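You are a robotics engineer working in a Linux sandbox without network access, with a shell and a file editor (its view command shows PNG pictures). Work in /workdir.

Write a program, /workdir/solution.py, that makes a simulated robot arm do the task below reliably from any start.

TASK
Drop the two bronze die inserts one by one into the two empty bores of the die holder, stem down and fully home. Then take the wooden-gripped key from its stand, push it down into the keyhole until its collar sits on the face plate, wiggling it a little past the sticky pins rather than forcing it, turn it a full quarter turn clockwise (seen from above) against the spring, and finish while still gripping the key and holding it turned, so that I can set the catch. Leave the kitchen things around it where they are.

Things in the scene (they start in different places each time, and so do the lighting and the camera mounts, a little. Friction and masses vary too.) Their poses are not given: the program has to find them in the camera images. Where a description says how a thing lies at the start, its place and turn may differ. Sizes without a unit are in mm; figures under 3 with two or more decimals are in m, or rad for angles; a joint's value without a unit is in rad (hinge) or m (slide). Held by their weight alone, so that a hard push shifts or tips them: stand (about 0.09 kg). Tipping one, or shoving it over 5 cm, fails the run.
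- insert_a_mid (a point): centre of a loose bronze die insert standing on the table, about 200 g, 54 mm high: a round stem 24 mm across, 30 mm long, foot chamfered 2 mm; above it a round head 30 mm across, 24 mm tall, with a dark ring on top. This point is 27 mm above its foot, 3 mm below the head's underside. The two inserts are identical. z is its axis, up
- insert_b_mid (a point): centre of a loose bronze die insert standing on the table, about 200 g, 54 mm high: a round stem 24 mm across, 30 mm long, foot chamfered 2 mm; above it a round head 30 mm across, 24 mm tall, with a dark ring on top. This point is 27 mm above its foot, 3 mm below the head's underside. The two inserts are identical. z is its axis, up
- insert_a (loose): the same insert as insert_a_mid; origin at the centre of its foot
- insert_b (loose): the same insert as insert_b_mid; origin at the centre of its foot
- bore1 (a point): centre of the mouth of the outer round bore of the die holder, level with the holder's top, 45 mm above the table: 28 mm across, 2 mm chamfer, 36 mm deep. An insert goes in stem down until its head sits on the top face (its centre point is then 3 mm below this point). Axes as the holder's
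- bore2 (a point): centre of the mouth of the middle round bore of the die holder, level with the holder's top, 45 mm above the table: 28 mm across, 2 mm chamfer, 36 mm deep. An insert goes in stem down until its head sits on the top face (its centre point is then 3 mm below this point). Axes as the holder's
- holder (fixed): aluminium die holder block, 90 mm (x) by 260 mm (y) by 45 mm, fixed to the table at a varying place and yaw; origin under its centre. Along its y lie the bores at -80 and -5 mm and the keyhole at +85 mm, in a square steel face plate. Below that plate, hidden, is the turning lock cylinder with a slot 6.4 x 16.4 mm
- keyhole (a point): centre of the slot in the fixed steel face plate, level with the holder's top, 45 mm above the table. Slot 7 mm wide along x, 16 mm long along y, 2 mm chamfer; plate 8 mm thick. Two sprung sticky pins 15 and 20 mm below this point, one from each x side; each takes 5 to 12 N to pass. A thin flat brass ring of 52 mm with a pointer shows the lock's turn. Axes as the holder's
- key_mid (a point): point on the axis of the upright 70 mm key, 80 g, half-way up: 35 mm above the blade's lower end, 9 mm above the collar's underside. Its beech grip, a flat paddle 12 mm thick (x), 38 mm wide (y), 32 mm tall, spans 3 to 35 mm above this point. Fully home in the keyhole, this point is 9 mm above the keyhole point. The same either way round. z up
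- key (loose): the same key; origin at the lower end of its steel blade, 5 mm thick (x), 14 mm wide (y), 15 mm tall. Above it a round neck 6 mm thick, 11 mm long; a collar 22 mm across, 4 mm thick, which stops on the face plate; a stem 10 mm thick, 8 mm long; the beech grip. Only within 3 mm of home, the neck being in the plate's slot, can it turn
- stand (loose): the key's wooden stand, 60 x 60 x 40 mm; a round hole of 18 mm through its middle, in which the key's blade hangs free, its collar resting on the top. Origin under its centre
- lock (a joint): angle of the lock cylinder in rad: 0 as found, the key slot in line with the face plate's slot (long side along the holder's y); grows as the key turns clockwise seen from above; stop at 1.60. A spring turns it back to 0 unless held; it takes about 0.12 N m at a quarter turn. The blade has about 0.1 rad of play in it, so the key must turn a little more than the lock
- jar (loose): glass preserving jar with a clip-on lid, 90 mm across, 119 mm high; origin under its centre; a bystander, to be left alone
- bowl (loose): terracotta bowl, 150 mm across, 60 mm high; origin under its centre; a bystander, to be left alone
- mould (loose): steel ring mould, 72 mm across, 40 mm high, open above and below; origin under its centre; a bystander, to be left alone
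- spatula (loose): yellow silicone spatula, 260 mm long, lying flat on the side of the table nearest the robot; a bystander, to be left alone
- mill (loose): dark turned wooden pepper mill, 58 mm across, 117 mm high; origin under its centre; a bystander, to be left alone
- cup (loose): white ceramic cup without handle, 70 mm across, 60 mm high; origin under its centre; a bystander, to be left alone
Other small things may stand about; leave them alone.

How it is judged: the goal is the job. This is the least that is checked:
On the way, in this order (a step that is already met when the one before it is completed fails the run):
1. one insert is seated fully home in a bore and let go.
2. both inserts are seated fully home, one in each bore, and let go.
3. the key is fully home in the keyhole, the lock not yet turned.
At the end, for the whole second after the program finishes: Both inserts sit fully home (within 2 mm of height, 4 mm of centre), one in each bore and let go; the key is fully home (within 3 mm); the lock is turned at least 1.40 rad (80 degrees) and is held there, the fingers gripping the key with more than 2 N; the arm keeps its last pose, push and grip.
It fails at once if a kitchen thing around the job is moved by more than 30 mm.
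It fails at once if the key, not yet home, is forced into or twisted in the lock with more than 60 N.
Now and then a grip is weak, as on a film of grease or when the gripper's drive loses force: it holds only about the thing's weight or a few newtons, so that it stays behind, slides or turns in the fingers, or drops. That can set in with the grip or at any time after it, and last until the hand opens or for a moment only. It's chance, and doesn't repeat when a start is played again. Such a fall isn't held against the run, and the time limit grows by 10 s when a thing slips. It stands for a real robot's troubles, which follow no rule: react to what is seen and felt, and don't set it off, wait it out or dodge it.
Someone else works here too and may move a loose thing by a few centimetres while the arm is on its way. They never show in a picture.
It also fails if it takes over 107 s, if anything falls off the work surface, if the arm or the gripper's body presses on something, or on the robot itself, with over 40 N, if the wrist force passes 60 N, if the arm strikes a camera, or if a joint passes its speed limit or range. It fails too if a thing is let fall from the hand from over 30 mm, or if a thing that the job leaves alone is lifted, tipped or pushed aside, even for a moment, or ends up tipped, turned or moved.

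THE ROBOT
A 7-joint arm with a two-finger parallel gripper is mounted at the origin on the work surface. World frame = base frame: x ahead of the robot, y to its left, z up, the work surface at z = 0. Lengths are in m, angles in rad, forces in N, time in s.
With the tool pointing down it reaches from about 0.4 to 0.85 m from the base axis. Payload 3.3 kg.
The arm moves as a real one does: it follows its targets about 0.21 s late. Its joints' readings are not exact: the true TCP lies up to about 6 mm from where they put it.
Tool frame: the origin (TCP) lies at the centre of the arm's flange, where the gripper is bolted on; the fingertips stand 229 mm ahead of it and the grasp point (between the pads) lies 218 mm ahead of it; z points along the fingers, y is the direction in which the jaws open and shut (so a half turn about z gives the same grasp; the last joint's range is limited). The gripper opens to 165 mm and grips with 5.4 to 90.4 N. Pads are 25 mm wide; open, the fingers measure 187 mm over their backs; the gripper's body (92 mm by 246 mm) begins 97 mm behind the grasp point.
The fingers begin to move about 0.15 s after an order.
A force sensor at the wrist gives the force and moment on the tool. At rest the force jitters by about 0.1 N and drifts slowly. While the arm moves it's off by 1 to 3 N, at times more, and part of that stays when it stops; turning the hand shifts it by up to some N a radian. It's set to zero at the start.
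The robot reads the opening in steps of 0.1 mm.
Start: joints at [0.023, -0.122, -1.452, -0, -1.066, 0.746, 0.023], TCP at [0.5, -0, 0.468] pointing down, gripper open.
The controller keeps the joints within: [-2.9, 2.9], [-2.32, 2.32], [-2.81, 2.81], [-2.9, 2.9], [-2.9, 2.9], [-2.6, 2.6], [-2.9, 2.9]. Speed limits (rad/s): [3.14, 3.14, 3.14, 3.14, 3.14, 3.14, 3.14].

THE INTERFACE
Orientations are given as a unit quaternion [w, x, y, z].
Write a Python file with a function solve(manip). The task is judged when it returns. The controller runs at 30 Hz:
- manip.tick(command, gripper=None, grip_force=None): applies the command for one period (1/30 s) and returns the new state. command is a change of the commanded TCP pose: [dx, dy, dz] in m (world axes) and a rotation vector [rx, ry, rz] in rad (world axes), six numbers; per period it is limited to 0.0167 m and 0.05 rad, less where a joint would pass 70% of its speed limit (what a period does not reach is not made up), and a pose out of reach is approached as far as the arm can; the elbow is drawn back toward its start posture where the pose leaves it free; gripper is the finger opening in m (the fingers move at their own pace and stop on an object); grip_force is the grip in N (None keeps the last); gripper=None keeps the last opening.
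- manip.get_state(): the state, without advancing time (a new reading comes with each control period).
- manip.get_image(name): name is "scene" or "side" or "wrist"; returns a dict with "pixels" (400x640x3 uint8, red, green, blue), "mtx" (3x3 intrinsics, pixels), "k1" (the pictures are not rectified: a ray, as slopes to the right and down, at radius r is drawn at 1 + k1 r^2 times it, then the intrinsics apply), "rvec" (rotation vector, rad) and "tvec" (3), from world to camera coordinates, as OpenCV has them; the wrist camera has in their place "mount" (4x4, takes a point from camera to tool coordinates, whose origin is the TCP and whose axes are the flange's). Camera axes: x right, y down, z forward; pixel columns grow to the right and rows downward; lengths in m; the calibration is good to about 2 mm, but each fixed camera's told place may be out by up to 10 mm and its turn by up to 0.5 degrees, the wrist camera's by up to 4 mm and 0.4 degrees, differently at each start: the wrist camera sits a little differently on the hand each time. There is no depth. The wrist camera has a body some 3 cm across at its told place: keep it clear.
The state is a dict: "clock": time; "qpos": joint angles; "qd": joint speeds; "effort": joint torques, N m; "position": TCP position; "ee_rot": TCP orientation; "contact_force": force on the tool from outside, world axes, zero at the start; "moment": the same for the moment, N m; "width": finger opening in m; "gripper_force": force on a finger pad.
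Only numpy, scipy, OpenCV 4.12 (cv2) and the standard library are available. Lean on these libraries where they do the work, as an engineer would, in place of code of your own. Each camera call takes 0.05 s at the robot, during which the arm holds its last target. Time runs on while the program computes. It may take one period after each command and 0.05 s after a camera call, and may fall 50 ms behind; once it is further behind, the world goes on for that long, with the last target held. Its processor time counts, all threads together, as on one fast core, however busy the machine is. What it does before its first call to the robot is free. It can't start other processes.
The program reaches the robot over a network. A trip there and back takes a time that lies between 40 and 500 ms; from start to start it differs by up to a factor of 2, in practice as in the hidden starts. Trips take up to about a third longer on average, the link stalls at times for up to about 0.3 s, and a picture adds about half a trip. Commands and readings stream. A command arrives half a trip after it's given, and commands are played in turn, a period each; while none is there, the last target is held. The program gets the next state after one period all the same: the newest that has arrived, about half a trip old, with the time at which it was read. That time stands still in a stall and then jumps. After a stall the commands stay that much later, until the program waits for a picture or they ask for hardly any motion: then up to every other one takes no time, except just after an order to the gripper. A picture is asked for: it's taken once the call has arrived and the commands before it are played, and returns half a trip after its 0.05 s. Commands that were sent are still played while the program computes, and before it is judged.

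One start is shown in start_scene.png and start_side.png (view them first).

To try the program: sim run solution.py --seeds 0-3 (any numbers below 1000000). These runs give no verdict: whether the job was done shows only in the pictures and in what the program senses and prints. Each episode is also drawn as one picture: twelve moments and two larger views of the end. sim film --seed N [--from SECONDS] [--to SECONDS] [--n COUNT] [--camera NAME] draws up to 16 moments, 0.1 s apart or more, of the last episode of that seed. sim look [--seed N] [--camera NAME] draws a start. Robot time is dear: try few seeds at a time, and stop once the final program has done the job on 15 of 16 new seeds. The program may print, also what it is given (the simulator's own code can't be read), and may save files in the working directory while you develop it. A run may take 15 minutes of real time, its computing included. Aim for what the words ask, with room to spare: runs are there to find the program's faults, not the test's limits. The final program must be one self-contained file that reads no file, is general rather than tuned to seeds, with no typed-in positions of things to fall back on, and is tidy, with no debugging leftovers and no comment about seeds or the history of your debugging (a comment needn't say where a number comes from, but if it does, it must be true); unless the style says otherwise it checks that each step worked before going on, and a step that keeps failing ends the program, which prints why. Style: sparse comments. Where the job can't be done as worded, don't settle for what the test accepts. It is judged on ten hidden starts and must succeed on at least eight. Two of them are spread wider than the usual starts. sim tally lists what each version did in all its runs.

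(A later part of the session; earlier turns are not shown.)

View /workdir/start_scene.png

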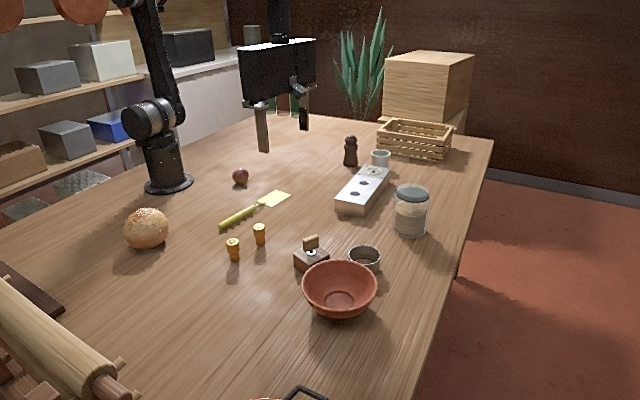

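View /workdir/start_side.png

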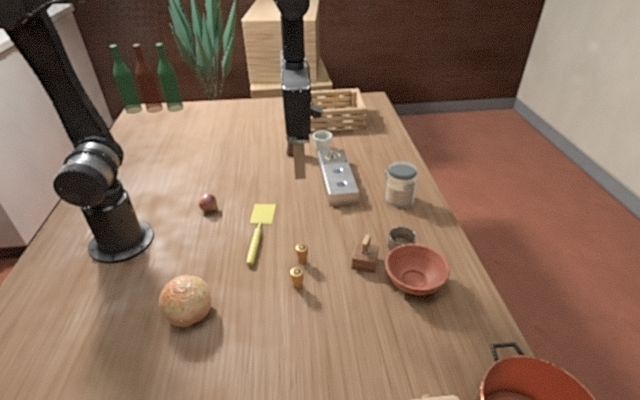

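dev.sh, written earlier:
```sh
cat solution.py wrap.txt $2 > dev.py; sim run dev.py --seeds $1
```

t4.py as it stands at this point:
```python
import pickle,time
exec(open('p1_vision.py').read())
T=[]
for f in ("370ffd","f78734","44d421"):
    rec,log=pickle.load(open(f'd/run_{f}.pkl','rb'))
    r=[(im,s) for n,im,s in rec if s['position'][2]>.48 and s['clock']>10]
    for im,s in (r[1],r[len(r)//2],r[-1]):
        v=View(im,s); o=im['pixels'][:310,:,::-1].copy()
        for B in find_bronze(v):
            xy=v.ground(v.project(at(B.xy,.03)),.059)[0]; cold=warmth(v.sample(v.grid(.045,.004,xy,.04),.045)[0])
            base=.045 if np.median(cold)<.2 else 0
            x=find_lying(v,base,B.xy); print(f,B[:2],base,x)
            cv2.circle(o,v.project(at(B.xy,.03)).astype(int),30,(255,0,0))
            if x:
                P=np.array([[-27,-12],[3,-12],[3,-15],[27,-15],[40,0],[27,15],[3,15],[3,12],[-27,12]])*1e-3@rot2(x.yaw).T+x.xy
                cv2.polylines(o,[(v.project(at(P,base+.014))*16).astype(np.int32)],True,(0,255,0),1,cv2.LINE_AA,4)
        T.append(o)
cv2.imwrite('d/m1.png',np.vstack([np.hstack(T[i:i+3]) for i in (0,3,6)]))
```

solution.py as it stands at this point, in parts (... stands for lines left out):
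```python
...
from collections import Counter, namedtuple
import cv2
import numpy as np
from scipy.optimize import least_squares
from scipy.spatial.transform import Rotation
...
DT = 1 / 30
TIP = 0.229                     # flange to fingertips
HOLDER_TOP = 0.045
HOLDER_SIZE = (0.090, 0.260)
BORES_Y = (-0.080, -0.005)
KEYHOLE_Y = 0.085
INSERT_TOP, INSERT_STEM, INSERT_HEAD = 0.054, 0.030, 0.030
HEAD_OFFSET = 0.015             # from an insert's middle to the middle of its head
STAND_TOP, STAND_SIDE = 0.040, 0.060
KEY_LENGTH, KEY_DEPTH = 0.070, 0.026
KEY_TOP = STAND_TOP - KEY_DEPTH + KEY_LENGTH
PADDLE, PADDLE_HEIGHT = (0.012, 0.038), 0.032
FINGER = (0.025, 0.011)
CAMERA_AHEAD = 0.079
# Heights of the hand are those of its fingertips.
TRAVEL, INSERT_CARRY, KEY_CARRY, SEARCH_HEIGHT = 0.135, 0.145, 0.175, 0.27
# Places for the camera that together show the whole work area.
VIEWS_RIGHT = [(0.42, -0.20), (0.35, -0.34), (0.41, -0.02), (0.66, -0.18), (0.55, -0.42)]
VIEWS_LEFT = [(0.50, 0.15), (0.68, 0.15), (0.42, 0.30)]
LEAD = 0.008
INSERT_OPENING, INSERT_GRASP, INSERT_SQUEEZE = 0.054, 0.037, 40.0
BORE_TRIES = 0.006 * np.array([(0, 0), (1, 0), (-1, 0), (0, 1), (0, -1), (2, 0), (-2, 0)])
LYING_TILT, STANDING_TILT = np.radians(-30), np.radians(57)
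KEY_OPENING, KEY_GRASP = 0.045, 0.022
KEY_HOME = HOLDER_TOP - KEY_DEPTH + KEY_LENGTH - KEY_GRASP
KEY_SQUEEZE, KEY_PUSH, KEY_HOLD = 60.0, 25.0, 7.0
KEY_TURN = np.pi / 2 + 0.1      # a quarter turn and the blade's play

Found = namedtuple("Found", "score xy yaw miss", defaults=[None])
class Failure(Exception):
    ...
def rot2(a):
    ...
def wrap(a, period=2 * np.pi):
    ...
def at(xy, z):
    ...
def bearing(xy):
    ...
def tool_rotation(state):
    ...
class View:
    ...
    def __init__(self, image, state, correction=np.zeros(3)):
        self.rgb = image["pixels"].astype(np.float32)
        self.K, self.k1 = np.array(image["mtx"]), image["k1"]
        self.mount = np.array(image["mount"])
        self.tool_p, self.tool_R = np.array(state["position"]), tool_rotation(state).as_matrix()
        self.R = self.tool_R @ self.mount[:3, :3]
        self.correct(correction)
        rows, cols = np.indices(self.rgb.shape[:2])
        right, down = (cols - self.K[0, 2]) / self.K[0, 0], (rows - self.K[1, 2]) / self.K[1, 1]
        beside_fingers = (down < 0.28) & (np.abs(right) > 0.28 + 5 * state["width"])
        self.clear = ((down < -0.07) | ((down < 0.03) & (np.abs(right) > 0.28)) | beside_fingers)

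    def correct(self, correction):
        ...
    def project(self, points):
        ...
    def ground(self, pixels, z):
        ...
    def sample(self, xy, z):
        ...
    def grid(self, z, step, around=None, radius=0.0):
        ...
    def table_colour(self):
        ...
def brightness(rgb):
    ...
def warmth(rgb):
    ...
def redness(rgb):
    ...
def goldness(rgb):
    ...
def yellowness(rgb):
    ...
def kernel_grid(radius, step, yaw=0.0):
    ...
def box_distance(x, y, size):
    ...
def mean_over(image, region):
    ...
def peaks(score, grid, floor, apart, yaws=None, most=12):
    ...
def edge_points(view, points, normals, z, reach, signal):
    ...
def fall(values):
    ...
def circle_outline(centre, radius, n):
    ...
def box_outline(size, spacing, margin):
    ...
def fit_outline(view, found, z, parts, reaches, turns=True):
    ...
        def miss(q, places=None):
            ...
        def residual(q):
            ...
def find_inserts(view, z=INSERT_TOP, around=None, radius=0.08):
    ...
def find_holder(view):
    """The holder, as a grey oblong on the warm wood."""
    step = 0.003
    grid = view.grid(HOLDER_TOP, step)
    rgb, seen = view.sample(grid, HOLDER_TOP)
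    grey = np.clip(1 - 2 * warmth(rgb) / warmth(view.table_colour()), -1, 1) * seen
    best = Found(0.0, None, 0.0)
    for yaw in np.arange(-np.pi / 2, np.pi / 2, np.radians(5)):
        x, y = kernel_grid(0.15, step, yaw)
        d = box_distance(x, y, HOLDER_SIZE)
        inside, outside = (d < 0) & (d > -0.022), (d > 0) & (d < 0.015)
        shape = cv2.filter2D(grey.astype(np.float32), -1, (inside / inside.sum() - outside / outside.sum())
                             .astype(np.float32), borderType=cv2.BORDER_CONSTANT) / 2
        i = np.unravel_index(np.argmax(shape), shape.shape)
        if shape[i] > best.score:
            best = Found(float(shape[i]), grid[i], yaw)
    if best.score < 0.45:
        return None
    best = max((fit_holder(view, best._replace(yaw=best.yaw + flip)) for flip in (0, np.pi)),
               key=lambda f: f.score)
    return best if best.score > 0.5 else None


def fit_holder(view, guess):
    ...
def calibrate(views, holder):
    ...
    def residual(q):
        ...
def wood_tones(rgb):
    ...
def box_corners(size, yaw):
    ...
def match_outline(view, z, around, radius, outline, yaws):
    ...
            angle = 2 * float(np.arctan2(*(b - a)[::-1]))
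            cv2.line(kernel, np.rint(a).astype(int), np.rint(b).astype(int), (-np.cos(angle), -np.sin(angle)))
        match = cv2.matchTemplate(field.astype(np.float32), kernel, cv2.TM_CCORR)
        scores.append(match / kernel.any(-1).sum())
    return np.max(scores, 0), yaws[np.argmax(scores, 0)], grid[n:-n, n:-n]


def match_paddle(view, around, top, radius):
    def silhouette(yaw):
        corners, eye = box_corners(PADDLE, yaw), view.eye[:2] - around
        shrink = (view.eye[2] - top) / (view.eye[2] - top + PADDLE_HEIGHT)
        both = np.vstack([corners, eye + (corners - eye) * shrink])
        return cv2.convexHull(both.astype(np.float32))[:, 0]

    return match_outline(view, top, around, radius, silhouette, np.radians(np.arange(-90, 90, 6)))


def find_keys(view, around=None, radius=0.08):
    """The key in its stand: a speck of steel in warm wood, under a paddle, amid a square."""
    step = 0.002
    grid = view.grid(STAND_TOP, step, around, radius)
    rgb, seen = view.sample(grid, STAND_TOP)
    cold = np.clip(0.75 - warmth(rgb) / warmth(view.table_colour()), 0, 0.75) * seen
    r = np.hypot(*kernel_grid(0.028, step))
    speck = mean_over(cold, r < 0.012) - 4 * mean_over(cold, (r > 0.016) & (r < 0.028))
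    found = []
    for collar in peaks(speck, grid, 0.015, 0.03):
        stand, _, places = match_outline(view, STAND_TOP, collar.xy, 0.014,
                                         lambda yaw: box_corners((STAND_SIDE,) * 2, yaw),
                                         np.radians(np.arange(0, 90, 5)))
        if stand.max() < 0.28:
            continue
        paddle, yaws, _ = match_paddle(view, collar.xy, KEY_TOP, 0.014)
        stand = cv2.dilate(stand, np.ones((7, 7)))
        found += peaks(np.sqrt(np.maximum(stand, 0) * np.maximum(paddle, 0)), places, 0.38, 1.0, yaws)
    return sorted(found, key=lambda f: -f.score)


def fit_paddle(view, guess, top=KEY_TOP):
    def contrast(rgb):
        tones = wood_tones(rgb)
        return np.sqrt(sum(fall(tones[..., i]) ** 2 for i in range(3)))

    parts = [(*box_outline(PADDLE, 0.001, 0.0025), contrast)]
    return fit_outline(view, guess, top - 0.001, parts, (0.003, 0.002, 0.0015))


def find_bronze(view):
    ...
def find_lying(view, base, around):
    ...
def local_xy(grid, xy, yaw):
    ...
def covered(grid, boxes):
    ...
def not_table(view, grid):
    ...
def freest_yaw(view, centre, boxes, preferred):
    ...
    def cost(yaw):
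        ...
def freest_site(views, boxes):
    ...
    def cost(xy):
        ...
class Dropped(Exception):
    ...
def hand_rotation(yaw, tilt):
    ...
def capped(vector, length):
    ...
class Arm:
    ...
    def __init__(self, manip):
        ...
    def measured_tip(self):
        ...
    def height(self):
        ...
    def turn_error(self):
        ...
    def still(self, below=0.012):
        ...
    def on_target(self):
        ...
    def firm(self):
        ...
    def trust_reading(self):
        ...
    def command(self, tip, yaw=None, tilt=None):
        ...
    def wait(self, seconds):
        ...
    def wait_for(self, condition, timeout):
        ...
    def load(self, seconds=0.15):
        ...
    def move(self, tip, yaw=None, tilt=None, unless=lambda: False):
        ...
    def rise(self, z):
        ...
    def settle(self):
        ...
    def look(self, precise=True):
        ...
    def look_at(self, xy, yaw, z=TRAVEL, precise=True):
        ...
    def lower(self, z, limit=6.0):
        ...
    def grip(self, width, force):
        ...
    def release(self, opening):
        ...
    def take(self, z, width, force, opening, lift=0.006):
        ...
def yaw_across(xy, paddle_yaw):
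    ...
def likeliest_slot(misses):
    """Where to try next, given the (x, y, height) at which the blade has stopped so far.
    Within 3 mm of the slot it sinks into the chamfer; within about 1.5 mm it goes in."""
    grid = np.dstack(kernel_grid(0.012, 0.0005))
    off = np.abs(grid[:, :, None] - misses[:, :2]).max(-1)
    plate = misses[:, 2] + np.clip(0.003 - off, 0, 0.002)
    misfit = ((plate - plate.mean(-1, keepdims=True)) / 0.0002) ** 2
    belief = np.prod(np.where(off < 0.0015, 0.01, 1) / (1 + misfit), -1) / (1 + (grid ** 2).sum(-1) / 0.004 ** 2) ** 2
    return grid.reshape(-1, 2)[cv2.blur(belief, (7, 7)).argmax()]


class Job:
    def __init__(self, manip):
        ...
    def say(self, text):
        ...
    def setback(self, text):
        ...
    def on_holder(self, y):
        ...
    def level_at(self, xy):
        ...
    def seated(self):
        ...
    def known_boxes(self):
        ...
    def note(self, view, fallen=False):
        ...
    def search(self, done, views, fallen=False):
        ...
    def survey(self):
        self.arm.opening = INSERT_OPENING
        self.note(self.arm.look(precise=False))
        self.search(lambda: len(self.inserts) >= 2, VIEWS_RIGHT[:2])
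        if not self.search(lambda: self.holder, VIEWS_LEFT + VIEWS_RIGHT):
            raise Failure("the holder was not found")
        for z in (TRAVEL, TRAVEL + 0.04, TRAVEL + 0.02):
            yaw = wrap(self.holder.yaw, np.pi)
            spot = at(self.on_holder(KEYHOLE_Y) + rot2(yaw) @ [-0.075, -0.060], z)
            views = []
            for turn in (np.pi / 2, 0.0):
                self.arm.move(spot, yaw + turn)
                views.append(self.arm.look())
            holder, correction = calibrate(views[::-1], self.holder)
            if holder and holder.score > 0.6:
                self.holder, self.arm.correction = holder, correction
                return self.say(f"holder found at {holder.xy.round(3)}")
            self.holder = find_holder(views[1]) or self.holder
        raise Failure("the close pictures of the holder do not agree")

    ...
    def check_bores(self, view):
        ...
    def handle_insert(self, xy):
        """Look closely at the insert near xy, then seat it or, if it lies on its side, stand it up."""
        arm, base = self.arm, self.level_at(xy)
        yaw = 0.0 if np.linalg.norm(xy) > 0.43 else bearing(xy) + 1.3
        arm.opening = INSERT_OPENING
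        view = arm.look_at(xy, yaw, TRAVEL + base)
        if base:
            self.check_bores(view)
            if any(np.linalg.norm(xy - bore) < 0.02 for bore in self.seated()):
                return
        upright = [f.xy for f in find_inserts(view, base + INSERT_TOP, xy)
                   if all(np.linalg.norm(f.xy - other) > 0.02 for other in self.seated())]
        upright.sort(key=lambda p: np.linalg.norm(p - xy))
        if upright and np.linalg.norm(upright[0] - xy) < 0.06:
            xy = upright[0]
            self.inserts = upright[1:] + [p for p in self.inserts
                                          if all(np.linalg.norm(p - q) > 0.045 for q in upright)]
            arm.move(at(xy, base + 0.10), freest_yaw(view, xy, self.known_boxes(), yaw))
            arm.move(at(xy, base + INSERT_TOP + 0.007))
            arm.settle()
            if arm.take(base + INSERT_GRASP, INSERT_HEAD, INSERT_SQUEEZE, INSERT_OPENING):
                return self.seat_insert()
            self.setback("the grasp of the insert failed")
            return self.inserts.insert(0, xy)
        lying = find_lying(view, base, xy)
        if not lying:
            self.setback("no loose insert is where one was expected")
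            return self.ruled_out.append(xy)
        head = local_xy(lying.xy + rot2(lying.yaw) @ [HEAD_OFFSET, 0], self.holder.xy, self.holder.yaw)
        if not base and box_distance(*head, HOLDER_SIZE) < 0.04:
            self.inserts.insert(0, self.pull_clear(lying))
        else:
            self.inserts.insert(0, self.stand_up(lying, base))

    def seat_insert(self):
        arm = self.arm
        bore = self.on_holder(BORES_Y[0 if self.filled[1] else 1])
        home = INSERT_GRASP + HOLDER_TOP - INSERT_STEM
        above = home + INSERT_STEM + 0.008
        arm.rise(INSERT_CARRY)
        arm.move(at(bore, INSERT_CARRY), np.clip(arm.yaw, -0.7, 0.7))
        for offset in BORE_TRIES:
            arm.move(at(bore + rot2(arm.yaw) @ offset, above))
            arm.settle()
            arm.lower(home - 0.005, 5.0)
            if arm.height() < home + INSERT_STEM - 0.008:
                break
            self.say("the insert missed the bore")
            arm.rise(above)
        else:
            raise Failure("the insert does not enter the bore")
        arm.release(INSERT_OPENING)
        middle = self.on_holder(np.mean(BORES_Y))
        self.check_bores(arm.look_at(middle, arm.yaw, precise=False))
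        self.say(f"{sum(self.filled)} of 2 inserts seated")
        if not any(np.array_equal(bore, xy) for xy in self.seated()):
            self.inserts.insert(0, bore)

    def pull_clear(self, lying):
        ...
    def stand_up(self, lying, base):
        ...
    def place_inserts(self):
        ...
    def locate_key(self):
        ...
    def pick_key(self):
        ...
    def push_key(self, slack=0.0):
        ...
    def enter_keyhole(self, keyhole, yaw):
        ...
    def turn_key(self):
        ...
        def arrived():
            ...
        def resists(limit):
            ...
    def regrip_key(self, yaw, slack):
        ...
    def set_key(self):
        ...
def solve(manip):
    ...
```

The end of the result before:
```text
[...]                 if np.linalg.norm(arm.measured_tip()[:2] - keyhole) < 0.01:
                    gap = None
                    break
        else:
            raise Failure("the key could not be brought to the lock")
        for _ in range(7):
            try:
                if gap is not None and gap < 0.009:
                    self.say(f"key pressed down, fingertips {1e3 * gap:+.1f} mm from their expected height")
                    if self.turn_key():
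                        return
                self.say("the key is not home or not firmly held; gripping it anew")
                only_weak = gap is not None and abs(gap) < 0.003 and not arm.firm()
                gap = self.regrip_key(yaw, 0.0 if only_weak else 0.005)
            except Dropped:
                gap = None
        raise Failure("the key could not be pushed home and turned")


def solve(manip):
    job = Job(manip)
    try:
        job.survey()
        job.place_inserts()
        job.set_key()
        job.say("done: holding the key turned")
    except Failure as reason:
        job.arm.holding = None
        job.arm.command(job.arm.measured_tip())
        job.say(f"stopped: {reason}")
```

```bash
cd /workdir; python3 - <<'E'
s=open('solution.py').read()
def rep(a,b):
    global s
    assert s.count(a)==1,(a,s.count(a)); s=s.replace(a,b)
rep("0.006 * np.array([(0, 0), (1, 0), (-1, 0), (0, 1), (0, -1), (2, 0), (-2, 0)])","1e-3 * np.array([(0, 0), (4, 0), (-4, 0), (0, 4), (0, -4), (10, 0), (-10, 0)])")
rep("def match_paddle(view, around, top, radius):","def match_paddle(view, around, radius):")
rep("(view.eye[2] - top) / (view.eye[2] - top + PADDLE_HEIGHT)","(view.eye[2] - KEY_TOP) / (view.eye[2] - KEY_TOP + PADDLE_HEIGHT)")
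rep("match_outline(view, top, around","match_outline(view, KEY_TOP, around")
rep("match_paddle(view, collar.xy, KEY_TOP, 0.014)","match_paddle(view, collar.xy, 0.014)")
rep("def fit_paddle(view, guess, top=KEY_TOP):","def fit_paddle(view, guess):")
rep("guess, top - 0.001","guess, KEY_TOP - 0.001")
rep('''        shape = cv2.filter2D(grey.astype(np.float32), -1, (inside / inside.sum() - outside / outside.sum())
                             .astype(np.float32), borderType=cv2.BORDER_CONSTANT) / 2
''','''        kernel = (inside / inside.sum() - outside / outside.sum()).astype(np.float32) / 2
        shape = cv2.filter2D(grey.astype(np.float32), -1, kernel, borderType=cv2.BORDER_CONSTANT)
''')
rep('''        beside_fingers = (down''','''        # The hand fills the bottom of the picture and a bracket its lower middle.
        beside_fingers = (down''')
rep("self.clear = ((down < -0.07) | ((down < 0.03) & (np.abs(right) > 0.28)) | beside_fingers)","self.clear = (down < -0.07) | ((down < 0.03) & (np.abs(right) > 0.28)) | beside_fingers")
rep('''                return self.say(f"holder found at {holder.xy.round(3)}")
''','''                self.say(f"holder found at {holder.xy.round(3)}")
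                return
''')
a=s.index("            xy = upright[0]\n"); b=s.index("    def seat_insert")
s=s[:a]+'''            self.inserts = upright[1:] + [p for p in self.inserts
                                          if all(np.linalg.norm(p - q) > 0.045 for q in upright)]
            if self.pick_insert(view, upright[0], base):
                self.seat_insert()
            else:
                self.setback("the grasp of the insert failed")
                self.inserts.insert(0, upright[0])
        elif lying := find_lying(view, base, xy):
            head = local_xy(lying.xy + rot2(lying.yaw) @ [HEAD_OFFSET, 0], self.holder.xy, self.holder.yaw)
            cramped = not base and box_distance(*head, HOLDER_SIZE) < 0.04
            self.inserts.insert(0, self.pull_clear(lying) if cramped else self.stand_up(lying, base))
        else:
            self.setback("no loose insert is where one was expected")
            self.ruled_out.append(xy)

    def pick_insert(self, view, xy, base):
        arm = self.arm
        arm.move(at(xy, base + 0.10), freest_yaw(view, xy, self.known_boxes(), arm.yaw))
        arm.move(at(xy, base + INSERT_TOP + 0.007))
        arm.settle()
        return arm.take(base + INSERT_GRASP, INSERT_HEAD, INSERT_SQUEEZE, INSERT_OPENING)

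'''+s[b:]
rep('''    belief = np.prod(np.where(off < 0.0015, 0.01, 1) / (1 + misfit), -1) / (1 + (grid ** 2).sum(-1) / 0.004 ** 2) ** 2
''','''    prior = 1 / (1 + (grid ** 2).sum(-1) / 0.004 ** 2) ** 2
    belief = prior * np.prod(np.where(off < 0.0015, 0.01, 1) / (1 + misfit), -1)
''')
open('solution.py','w').write(s)
E
md5sum solution.py; sim run solution.py --seeds 100-103; sim run solution.py --seeds 104-107
```

```text
e1d51fbeaafc76407b84473104bc4ddc  solution.py
seed 100: ran (55.09 s, 0.28 s of it while the program computed)
  peaks (forces smoothed over 0.04 s; joint_speed as a share of its limit): {'wrist_N': 18.1, 'joint_speed': 0.63}
  printed:
      5.9 s: holder found at [0.59  0.172]
     19.4 s: 1 of 2 inserts seated
     33.9 s: 2 of 2 inserts seated
     49.8 s: key pressed down, fingertips -0.4 mm from their expected height
     53.7 s: key turned 1.67 rad against 0.18 N m
     53.7 s: done: holding the key turned
seed 101: ran (60.17 s, 0.38 s of it while the program computed)
  peaks (forces smoothed over 0.04 s; joint_speed as a share of its limit): {'wrist_N': 19.16, 'joint_speed': 0.68}
  printed:
      8.2 s: holder found at [0.469 0.168]
     22.9 s: 1 of 2 inserts seated
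     38.3 s: 2 of 2 inserts seated
     54.7 s: key pressed down, fingertips -0.5 mm from their expected height
     58.7 s: key turned 1.67 rad against 0.18 N m
     58.7 s: done: holding the key turned
seed 102: ran (61.36 s, 0.43 s of it while the program computed)
  peaks (forces smoothed over 0.04 s; joint_speed as a share of its limit): {'wrist_N': 18.58, 'joint_speed': 0.43}; upsets: ['insert_a was moved 26 mm at 9.4 s']
  printed:
      8.0 s: holder found at [0.486 0.164]
     22.3 s: 1 of 2 inserts seated
     36.8 s: 2 of 2 inserts seated
     50.6 s: the key stopped at the keyhole's mouth
     55.9 s: key pressed down, fingertips -0.6 mm from their expected height
     59.9 s: key turned 1.66 rad against 0.16 N m
     59.9 s: done: holding the key turned
seed 103: ran (64.38 s, 1.0 s of it while the program computed)
  peaks (forces smoothed over 0.04 s; joint_speed as a share of its limit): {'wrist_N': 19.31, 'joint_speed': 0.61}; upsets: ['insert_a was moved 18 mm at 16.3 s']
  printed:
     13.6 s: holder found at [0.43  0.206]
     29.6 s: 1 of 2 inserts seated
     43.8 s: 2 of 2 inserts seated
     59.2 s: key pressed down, fingertips -0.8 mm from their expected height
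     62.9 s: key turned 1.67 rad against 0.21 N m
     62.9 s: done: holding the key turned
seed 100 drawn, picture: /workdir/pics/film_46_100.png
seed 101 drawn, picture: /workdir/pics/film_46_101.png
seed 102 drawn, picture: /workdir/pics/film_46_102.png
seed 103 drawn, picture: /workdir/pics/film_46_103.png
4 run
seed 104: ran (58.89 s, 0.35 s of it while the program computed)
  peaks (forces smoothed over 0.04 s; joint_speed as a share of its limit): {'wrist_N': 17.57, 'joint_speed': 0.65}
  printed:
      8.0 s: holder found at [0.574 0.218]
     22.9 s: 1 of 2 inserts seated
     37.8 s: 2 of 2 inserts seated
     53.6 s: key pressed down, fingertips -0.2 mm from their expected height
     57.4 s: key turned 1.67 rad against 0.15 N m
     57.4 s: done: holding the key turned
seed 105: ran (56.49 s, 0.4 s of it while the program computed)
  peaks (forces smoothed over 0.04 s; joint_speed as a share of its limit): {'wrist_N': 17.32, 'joint_speed': 0.58}; upsets: ['insert_a was moved 29 mm at 21.5 s']
  printed:
      6.5 s: holder found at [0.638 0.072]
     20.0 s: 1 of 2 inserts seated
     35.0 s: 2 of 2 inserts seated
     51.2 s: key pressed down, fingertips -0.1 mm from their expected height
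     55.0 s: key turned 1.67 rad against 0.12 N m
     55.0 s: done: holding the key turned
seed 106: ran (58.53 s, 0.39 s of it while the program computed)
  peaks (forces smoothed over 0.04 s; joint_speed as a share of its limit): {'wrist_N': 18.37, 'joint_speed': 0.67}
  printed:
      8.5 s: holder found at [0.523 0.197]
     23.3 s: 1 of 2 inserts seated
     37.9 s: 2 of 2 inserts seated
     53.1 s: key pressed down, fingertips -0.1 mm from their expected height
     57.1 s: key turned 1.67 rad against 0.18 N m
     57.1 s: done: holding the key turned
seed 107: ran (61.58 s, 0.48 s of it while the program computed)
  peaks (forces smoothed over 0.04 s; joint_speed as a share of its limit): {'wrist_N': 18.8, 'joint_speed': 0.43}
  printed:
     10.5 s: holder found at [0.489 0.231]
     24.6 s: 1 of 2 inserts seated
     39.9 s: 2 of 2 inserts seated
     56.1 s: key pressed down, fingertips -0.5 mm from their expected height
     60.1 s: key turned 1.67 rad against 0.26 N m
     60.1 s: done: holding the key turned
seed 104 drawn, picture: /workdir/pics/film_50_104.png
seed 105 drawn, picture: /workdir/pics/film_50_105.png
seed 106 drawn, picture: /workdir/pics/film_50_106.png
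seed 107 drawn, picture: /workdir/pics/film_50_107.png
4 run
```

```bash
cd /workdir; sim run solution.py --seeds 108-111 | grep -v drawn; sim run solution.py --seeds 112-115 | grep -v drawn; python3 - <<'E'
import cv2,glob,numpy as np
T=[];U=[]
for s in range(100,116):
    im=cv2.imread(glob.glob(f'pics/film_*_{s}.png')[0]); t=im[675+130:675+330,120:600].copy(); cv2.putText(t,str(s),(5,20),0,.7,(0,255,0),2); T.append(t)
    U.append(np.hstack([im[20:200,20:260],im[470:650,920:1160]]))
cv2.imwrite('d/m1.png',np.vstack([np.hstack(T[i:i+4]) for i in range(0,16,4)]+[np.hstack(U[i:i+4]) for i in range(0,16,4)]))
E
```

View /workdir/d/m1.png

```text
seed 108: ran (59.7 s, 0.43 s of it while the program computed)
  peaks (forces smoothed over 0.04 s; joint_speed as a share of its limit): {'wrist_N': 16.82, 'joint_speed': 0.43}; upsets: ['insert_a was moved 27 mm at 9.3 s']
  printed:
      7.9 s: holder found at [0.654 0.196]
     21.5 s: 1 of 2 inserts seated
     38.8 s: 2 of 2 inserts seated
     54.3 s: key pressed down, fingertips +0.3 mm from their expected height
     58.3 s: key turned 1.67 rad against 0.16 N m
     58.3 s: done: holding the key turned
seed 109: ran (66.51 s, 0.53 s of it while the program computed)
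  peaks (forces smoothed over 0.04 s; joint_speed as a share of its limit): {'wrist_N': 16.5, 'joint_speed': 0.62}
  printed:
     10.4 s: holder found at [0.624 0.253]
     26.3 s: 1 of 2 inserts seated
     43.9 s: 2 of 2 inserts seated
     61.1 s: key pressed down, fingertips +0.3 mm from their expected height
     65.0 s: key turned 1.67 rad against 0.18 N m
     65.0 s: done: holding the key turned
seed 110: ran (57.68 s, 0.52 s of it while the program computed)
  peaks (forces smoothed over 0.04 s; joint_speed as a share of its limit): {'wrist_N': 18.76, 'joint_speed': 0.6}
  printed:
      6.5 s: holder found at [0.581 0.253]
     21.9 s: 1 of 2 inserts seated
     36.3 s: 2 of 2 inserts seated
     52.4 s: key pressed down, fingertips -0.2 mm from their expected height
     56.2 s: key turned 1.67 rad against 0.24 N m
     56.2 s: done: holding the key turned
seed 111: ran (63.09 s, 0.72 s of it while the program computed)
  peaks (forces smoothed over 0.04 s; joint_speed as a share of its limit): {'wrist_N': 18.79, 'joint_speed': 0.63}
  printed:
     10.8 s: holder found at [0.47  0.181]
     25.0 s: 1 of 2 inserts seated
     40.6 s: 2 of 2 inserts seated
     57.6 s: key pressed down, fingertips -0.3 mm from their expected height
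     61.6 s: key turned 1.67 rad against 0.18 N m
     61.6 s: done: holding the key turned
4 run
seed 112: ran (56.19 s, 0.4 s of it while the program computed)
  peaks (forces smoothed over 0.04 s; joint_speed as a share of its limit): {'wrist_N': 16.76, 'joint_speed': 0.59}
  printed:
      7.8 s: holder found at [0.586 0.142]
     21.6 s: 1 of 2 inserts seated
     35.3 s: 2 of 2 inserts seated
     51.0 s: key pressed down, fingertips -0.2 mm from their expected height
     54.8 s: key turned 1.67 rad against 0.16 N m
     54.8 s: done: holding the key turned
seed 113: ran (56.73 s, 0.57 s of it while the program computed)
  peaks (forces smoothed over 0.04 s; joint_speed as a share of its limit): {'wrist_N': 19.98, 'joint_speed': 0.56}
  printed:
      8.3 s: holder found at [0.625 0.02 ]
     21.3 s: 1 of 2 inserts seated
     35.1 s: 2 of 2 inserts seated
     51.2 s: key pressed down, fingertips -0.1 mm from their expected height
     55.3 s: key turned 1.67 rad against 0.18 N m
     55.3 s: done: holding the key turned
seed 114: ran (58.57 s, 0.43 s of it while the program computed)
  peaks (forces smoothed over 0.04 s; joint_speed as a share of its limit): {'wrist_N': 20.8, 'joint_speed': 0.57}
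  printed:
      8.4 s: holder found at [0.461 0.112]
     22.4 s: 1 of 2 inserts seated
     37.0 s: 2 of 2 inserts seated
     53.2 s: key pressed down, fingertips +1.9 mm from their expected height
     57.1 s: key turned 1.67 rad against 0.16 N m
     57.1 s: done: holding the key turned
seed 115: ran (60.81 s, 0.33 s of it while the program computed)
  peaks (forces smoothed over 0.04 s; joint_speed as a share of its limit): {'wrist_N': 15.94, 'joint_speed': 0.59}
  printed:
      8.1 s: holder found at [0.652 0.239]
     21.7 s: 1 of 2 inserts seated
     37.6 s: 2 of 2 inserts seated
     55.6 s: key pressed down, fingertips +0.2 mm from their expected height
     59.4 s: key turned 1.67 rad against 0.17 N m
     59.4 s: done: holding the key turned
4 run
```

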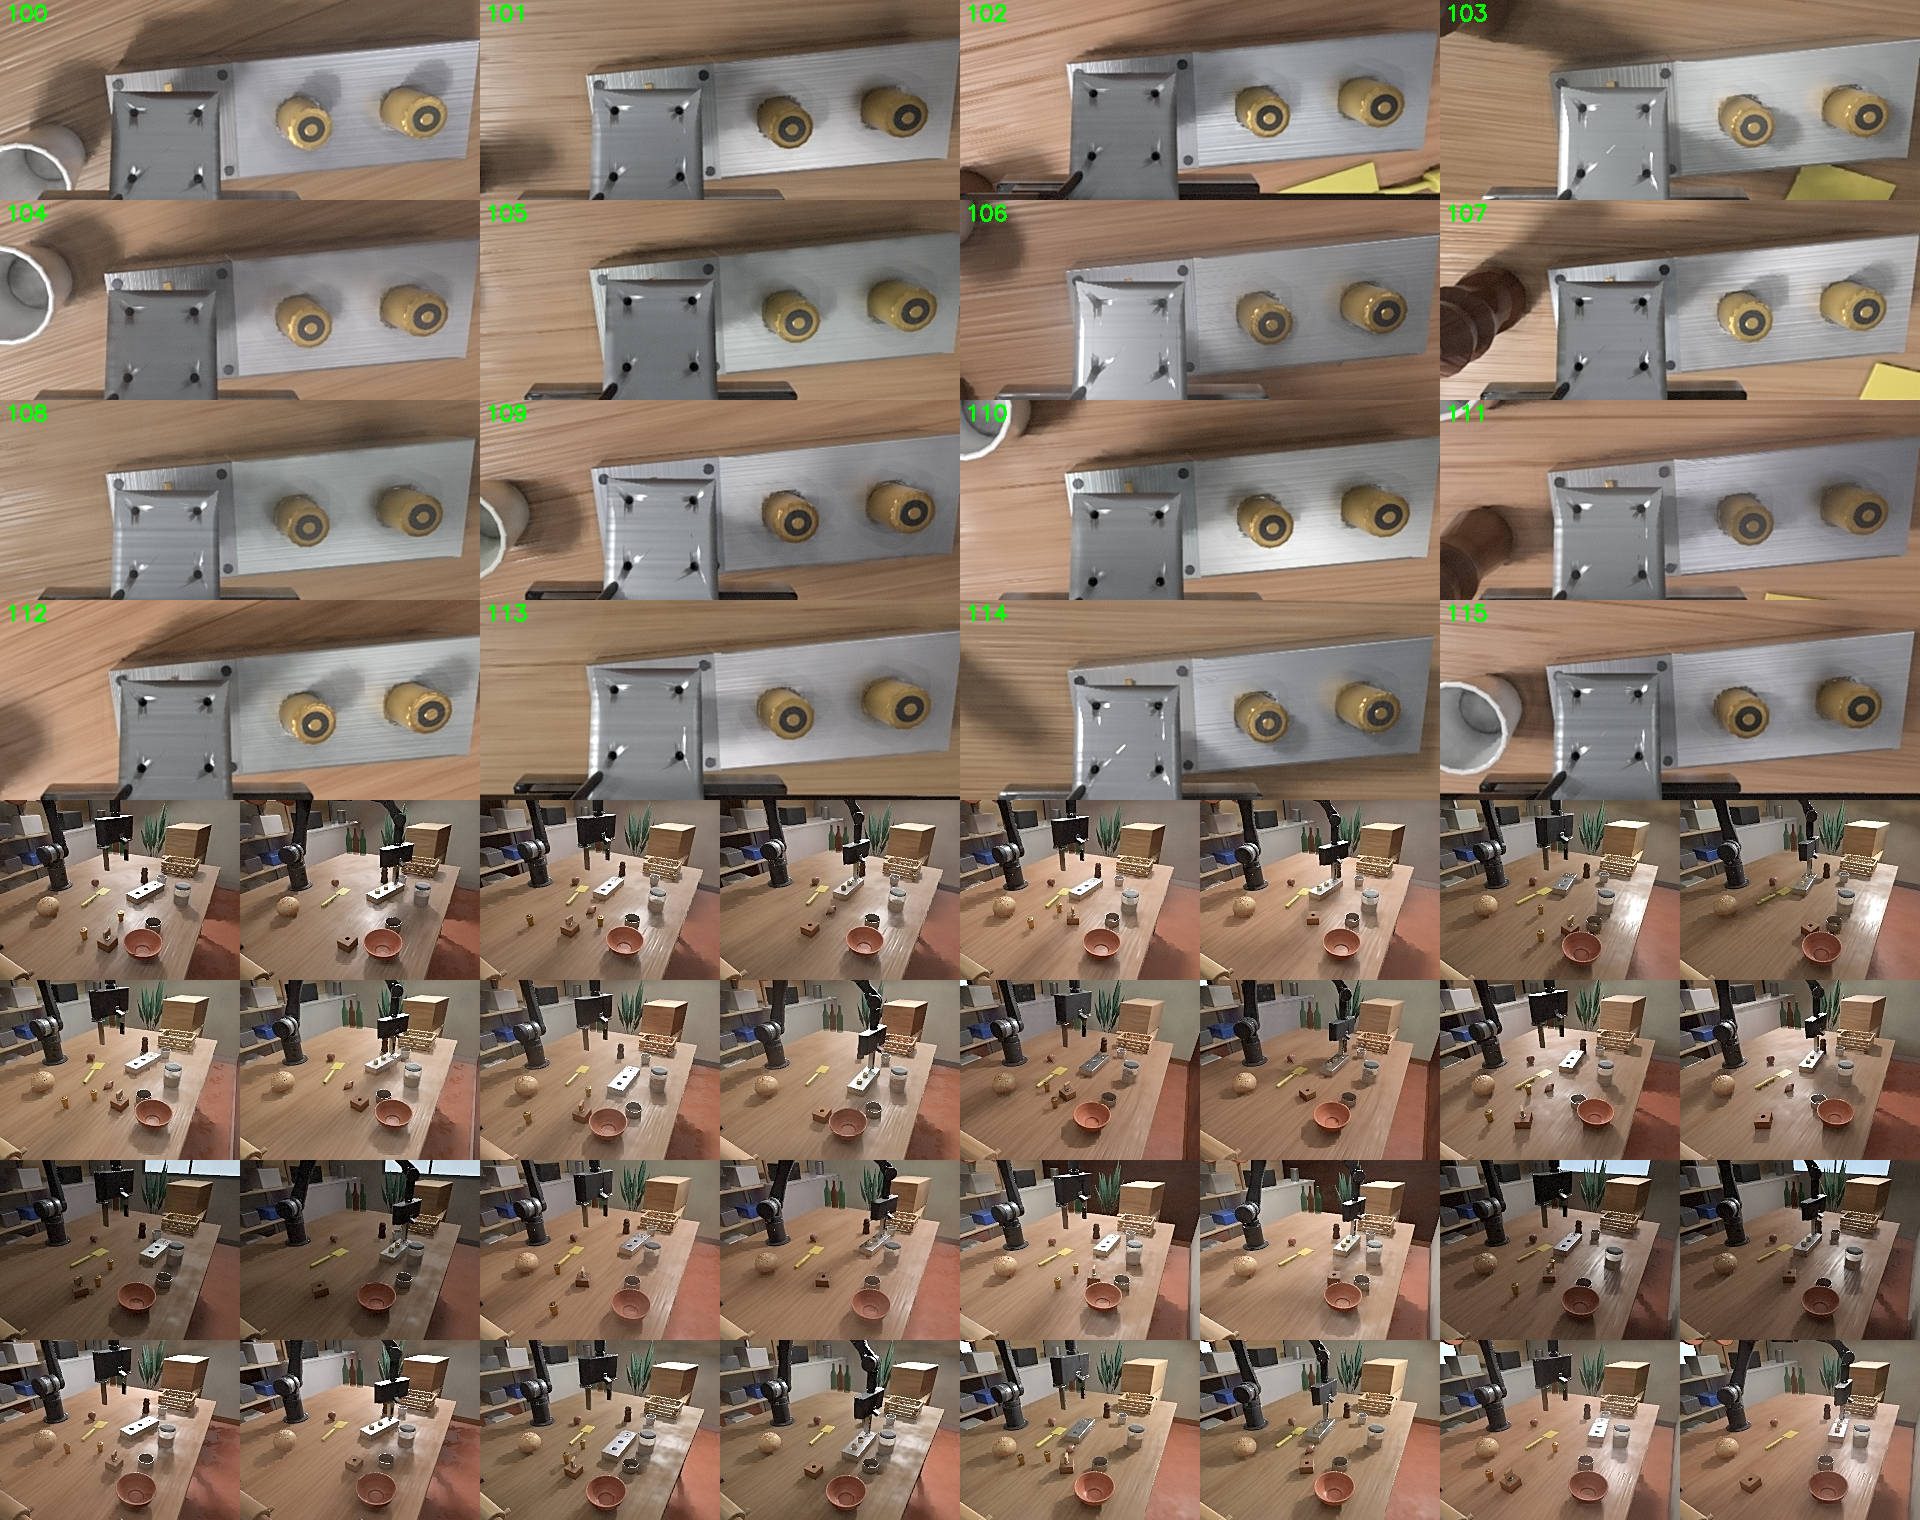

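```bash
cd /workdir; python3 - <<'E'
import pickle
exec(open('solution.py').read())
class Fake:
    def __init__(s,st,im): s.s=dict(st,qd=np.zeros(7)); s.im=im; s.pose=dict(s.s)
    def get_state(s): return s.s
    def tick(s,c,g,f):
        R=Rotation.from_rotvec(c[3:])*tool_rotation(s.s); w=s.s['width'] if g is None else max(g,.029)
        s.s=dict(s.s,clock=s.s['clock']+DT,position=s.s['position']+c[:3],ee_rot=R.as_quat(scalar_first=True),width=w,gripper_force=(f or 0)*(g==0)); return s.s
for f,t,h in (('a58a88',18.5,(.670,.063,.22)),('29f784',17.7,(.547,.284,-.26)),('d2df66',31.9,(.521,.18,-.14))):
    rec,_=pickle.load(open(f'd/run_{f}.pkl','rb')); n,im,st=min(rec,key=lambda r:abs(r[2]['clock']-t))
    v=View(im,st); j=Job(Fake(st,im)); j.holder=Found(1,np.array(h[:2]),h[2]); j.overviews=[View(*rec[0][1:])]
    j.arm.look_at=lambda *a,**k:v; j.handle_insert(v.eye[:2].copy()); print(f,j.inserts)
E
md5sum solution.py; sim tally solution.py | tail -25; grep -n "seed\|TEST\|open(" solution.py
mkdir -p dev && mv t?.py v.py pl.py tl.py weak.py mont.py probe*.py p1_vision.py p2_robot.py ex?.txt wrap.txt dev.sh dev.py d dev/; ls
```

```text
 18.5 s: standing a fallen insert up
a58a88 [array([ 0.65992827, -0.23344096])]
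 17.7 s: standing a fallen insert up
29f784 [array([ 0.65006524, -0.25964433])]
 31.9 s: drawing a fallen insert away from the holder
d2df66 [array([ 0.49825185, -0.02430986])]
e1d51fbeaafc76407b84473104bc4ddc  solution.py
versions 1-3: 3 runs
version 4, dev.py: 4 runs, on seeds 1-4; peak wrist force 18 N, highest fall 0 mm, largest shift of a thing to be left alone 0 mm
version 5, dev.py: 8 runs, on seeds 5-12; peak wrist force 26 N, highest fall 0 mm, largest shift of a thing to be left alone 0 mm
version 6, dev.py: 1 runs, on seeds 12; peak wrist force 2 N, highest fall 0 mm, largest shift of a thing to be left alone 0 mm
version 7, dev.py: 3 runs, on seeds 13-15; peak wrist force 4 N, highest fall 79 mm, largest shift of a thing to be left alone 0 mm
version 8, dev.py: 3 runs, on seeds 13-15; peak wrist force 40 N, highest fall 83 mm, largest shift of a thing to be left alone 0 mm
version 9, dev.py: 4 runs, on seeds 13,16-18; peak wrist force 29 N, highest fall 88 mm, largest shift of a thing to be left alone 1 mm
version 10, dev.py: 8 runs, on seeds 19-26; peak wrist force 30 N, highest fall 0 mm, largest shift of a thing to be left alone 0 mm
version 11, dev.py: 2 runs, on seeds 27-28; peak wrist force 19 N, highest fall 0 mm, largest shift of a thing to be left alone 0 mm
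version 12, dev.py: 2 runs, on seeds 27-28; peak wrist force 19 N, highest fall 0 mm, largest shift of a thing to be left alone 0 mm
version 13, dev.py: 2 runs, on seeds 27-28; peak wrist force 19 N, highest fall 0 mm, largest shift of a thing to be left alone 0 mm
version 14, dev.py: 2 runs, on seeds 29-30; peak wrist force 29 N, highest fall 2 mm, largest shift of a thing to be left alone 0 mm
version 15, solution.py as it stands: 16 runs, on seeds 100-115; peak wrist force 21 N, highest fall 0 mm, largest shift of a thing to be left alone 0 mm
dev
pics
solution.py
start_scene.png
start_side.png
mv: cannot stat 'tl.py': No such file or directory
```

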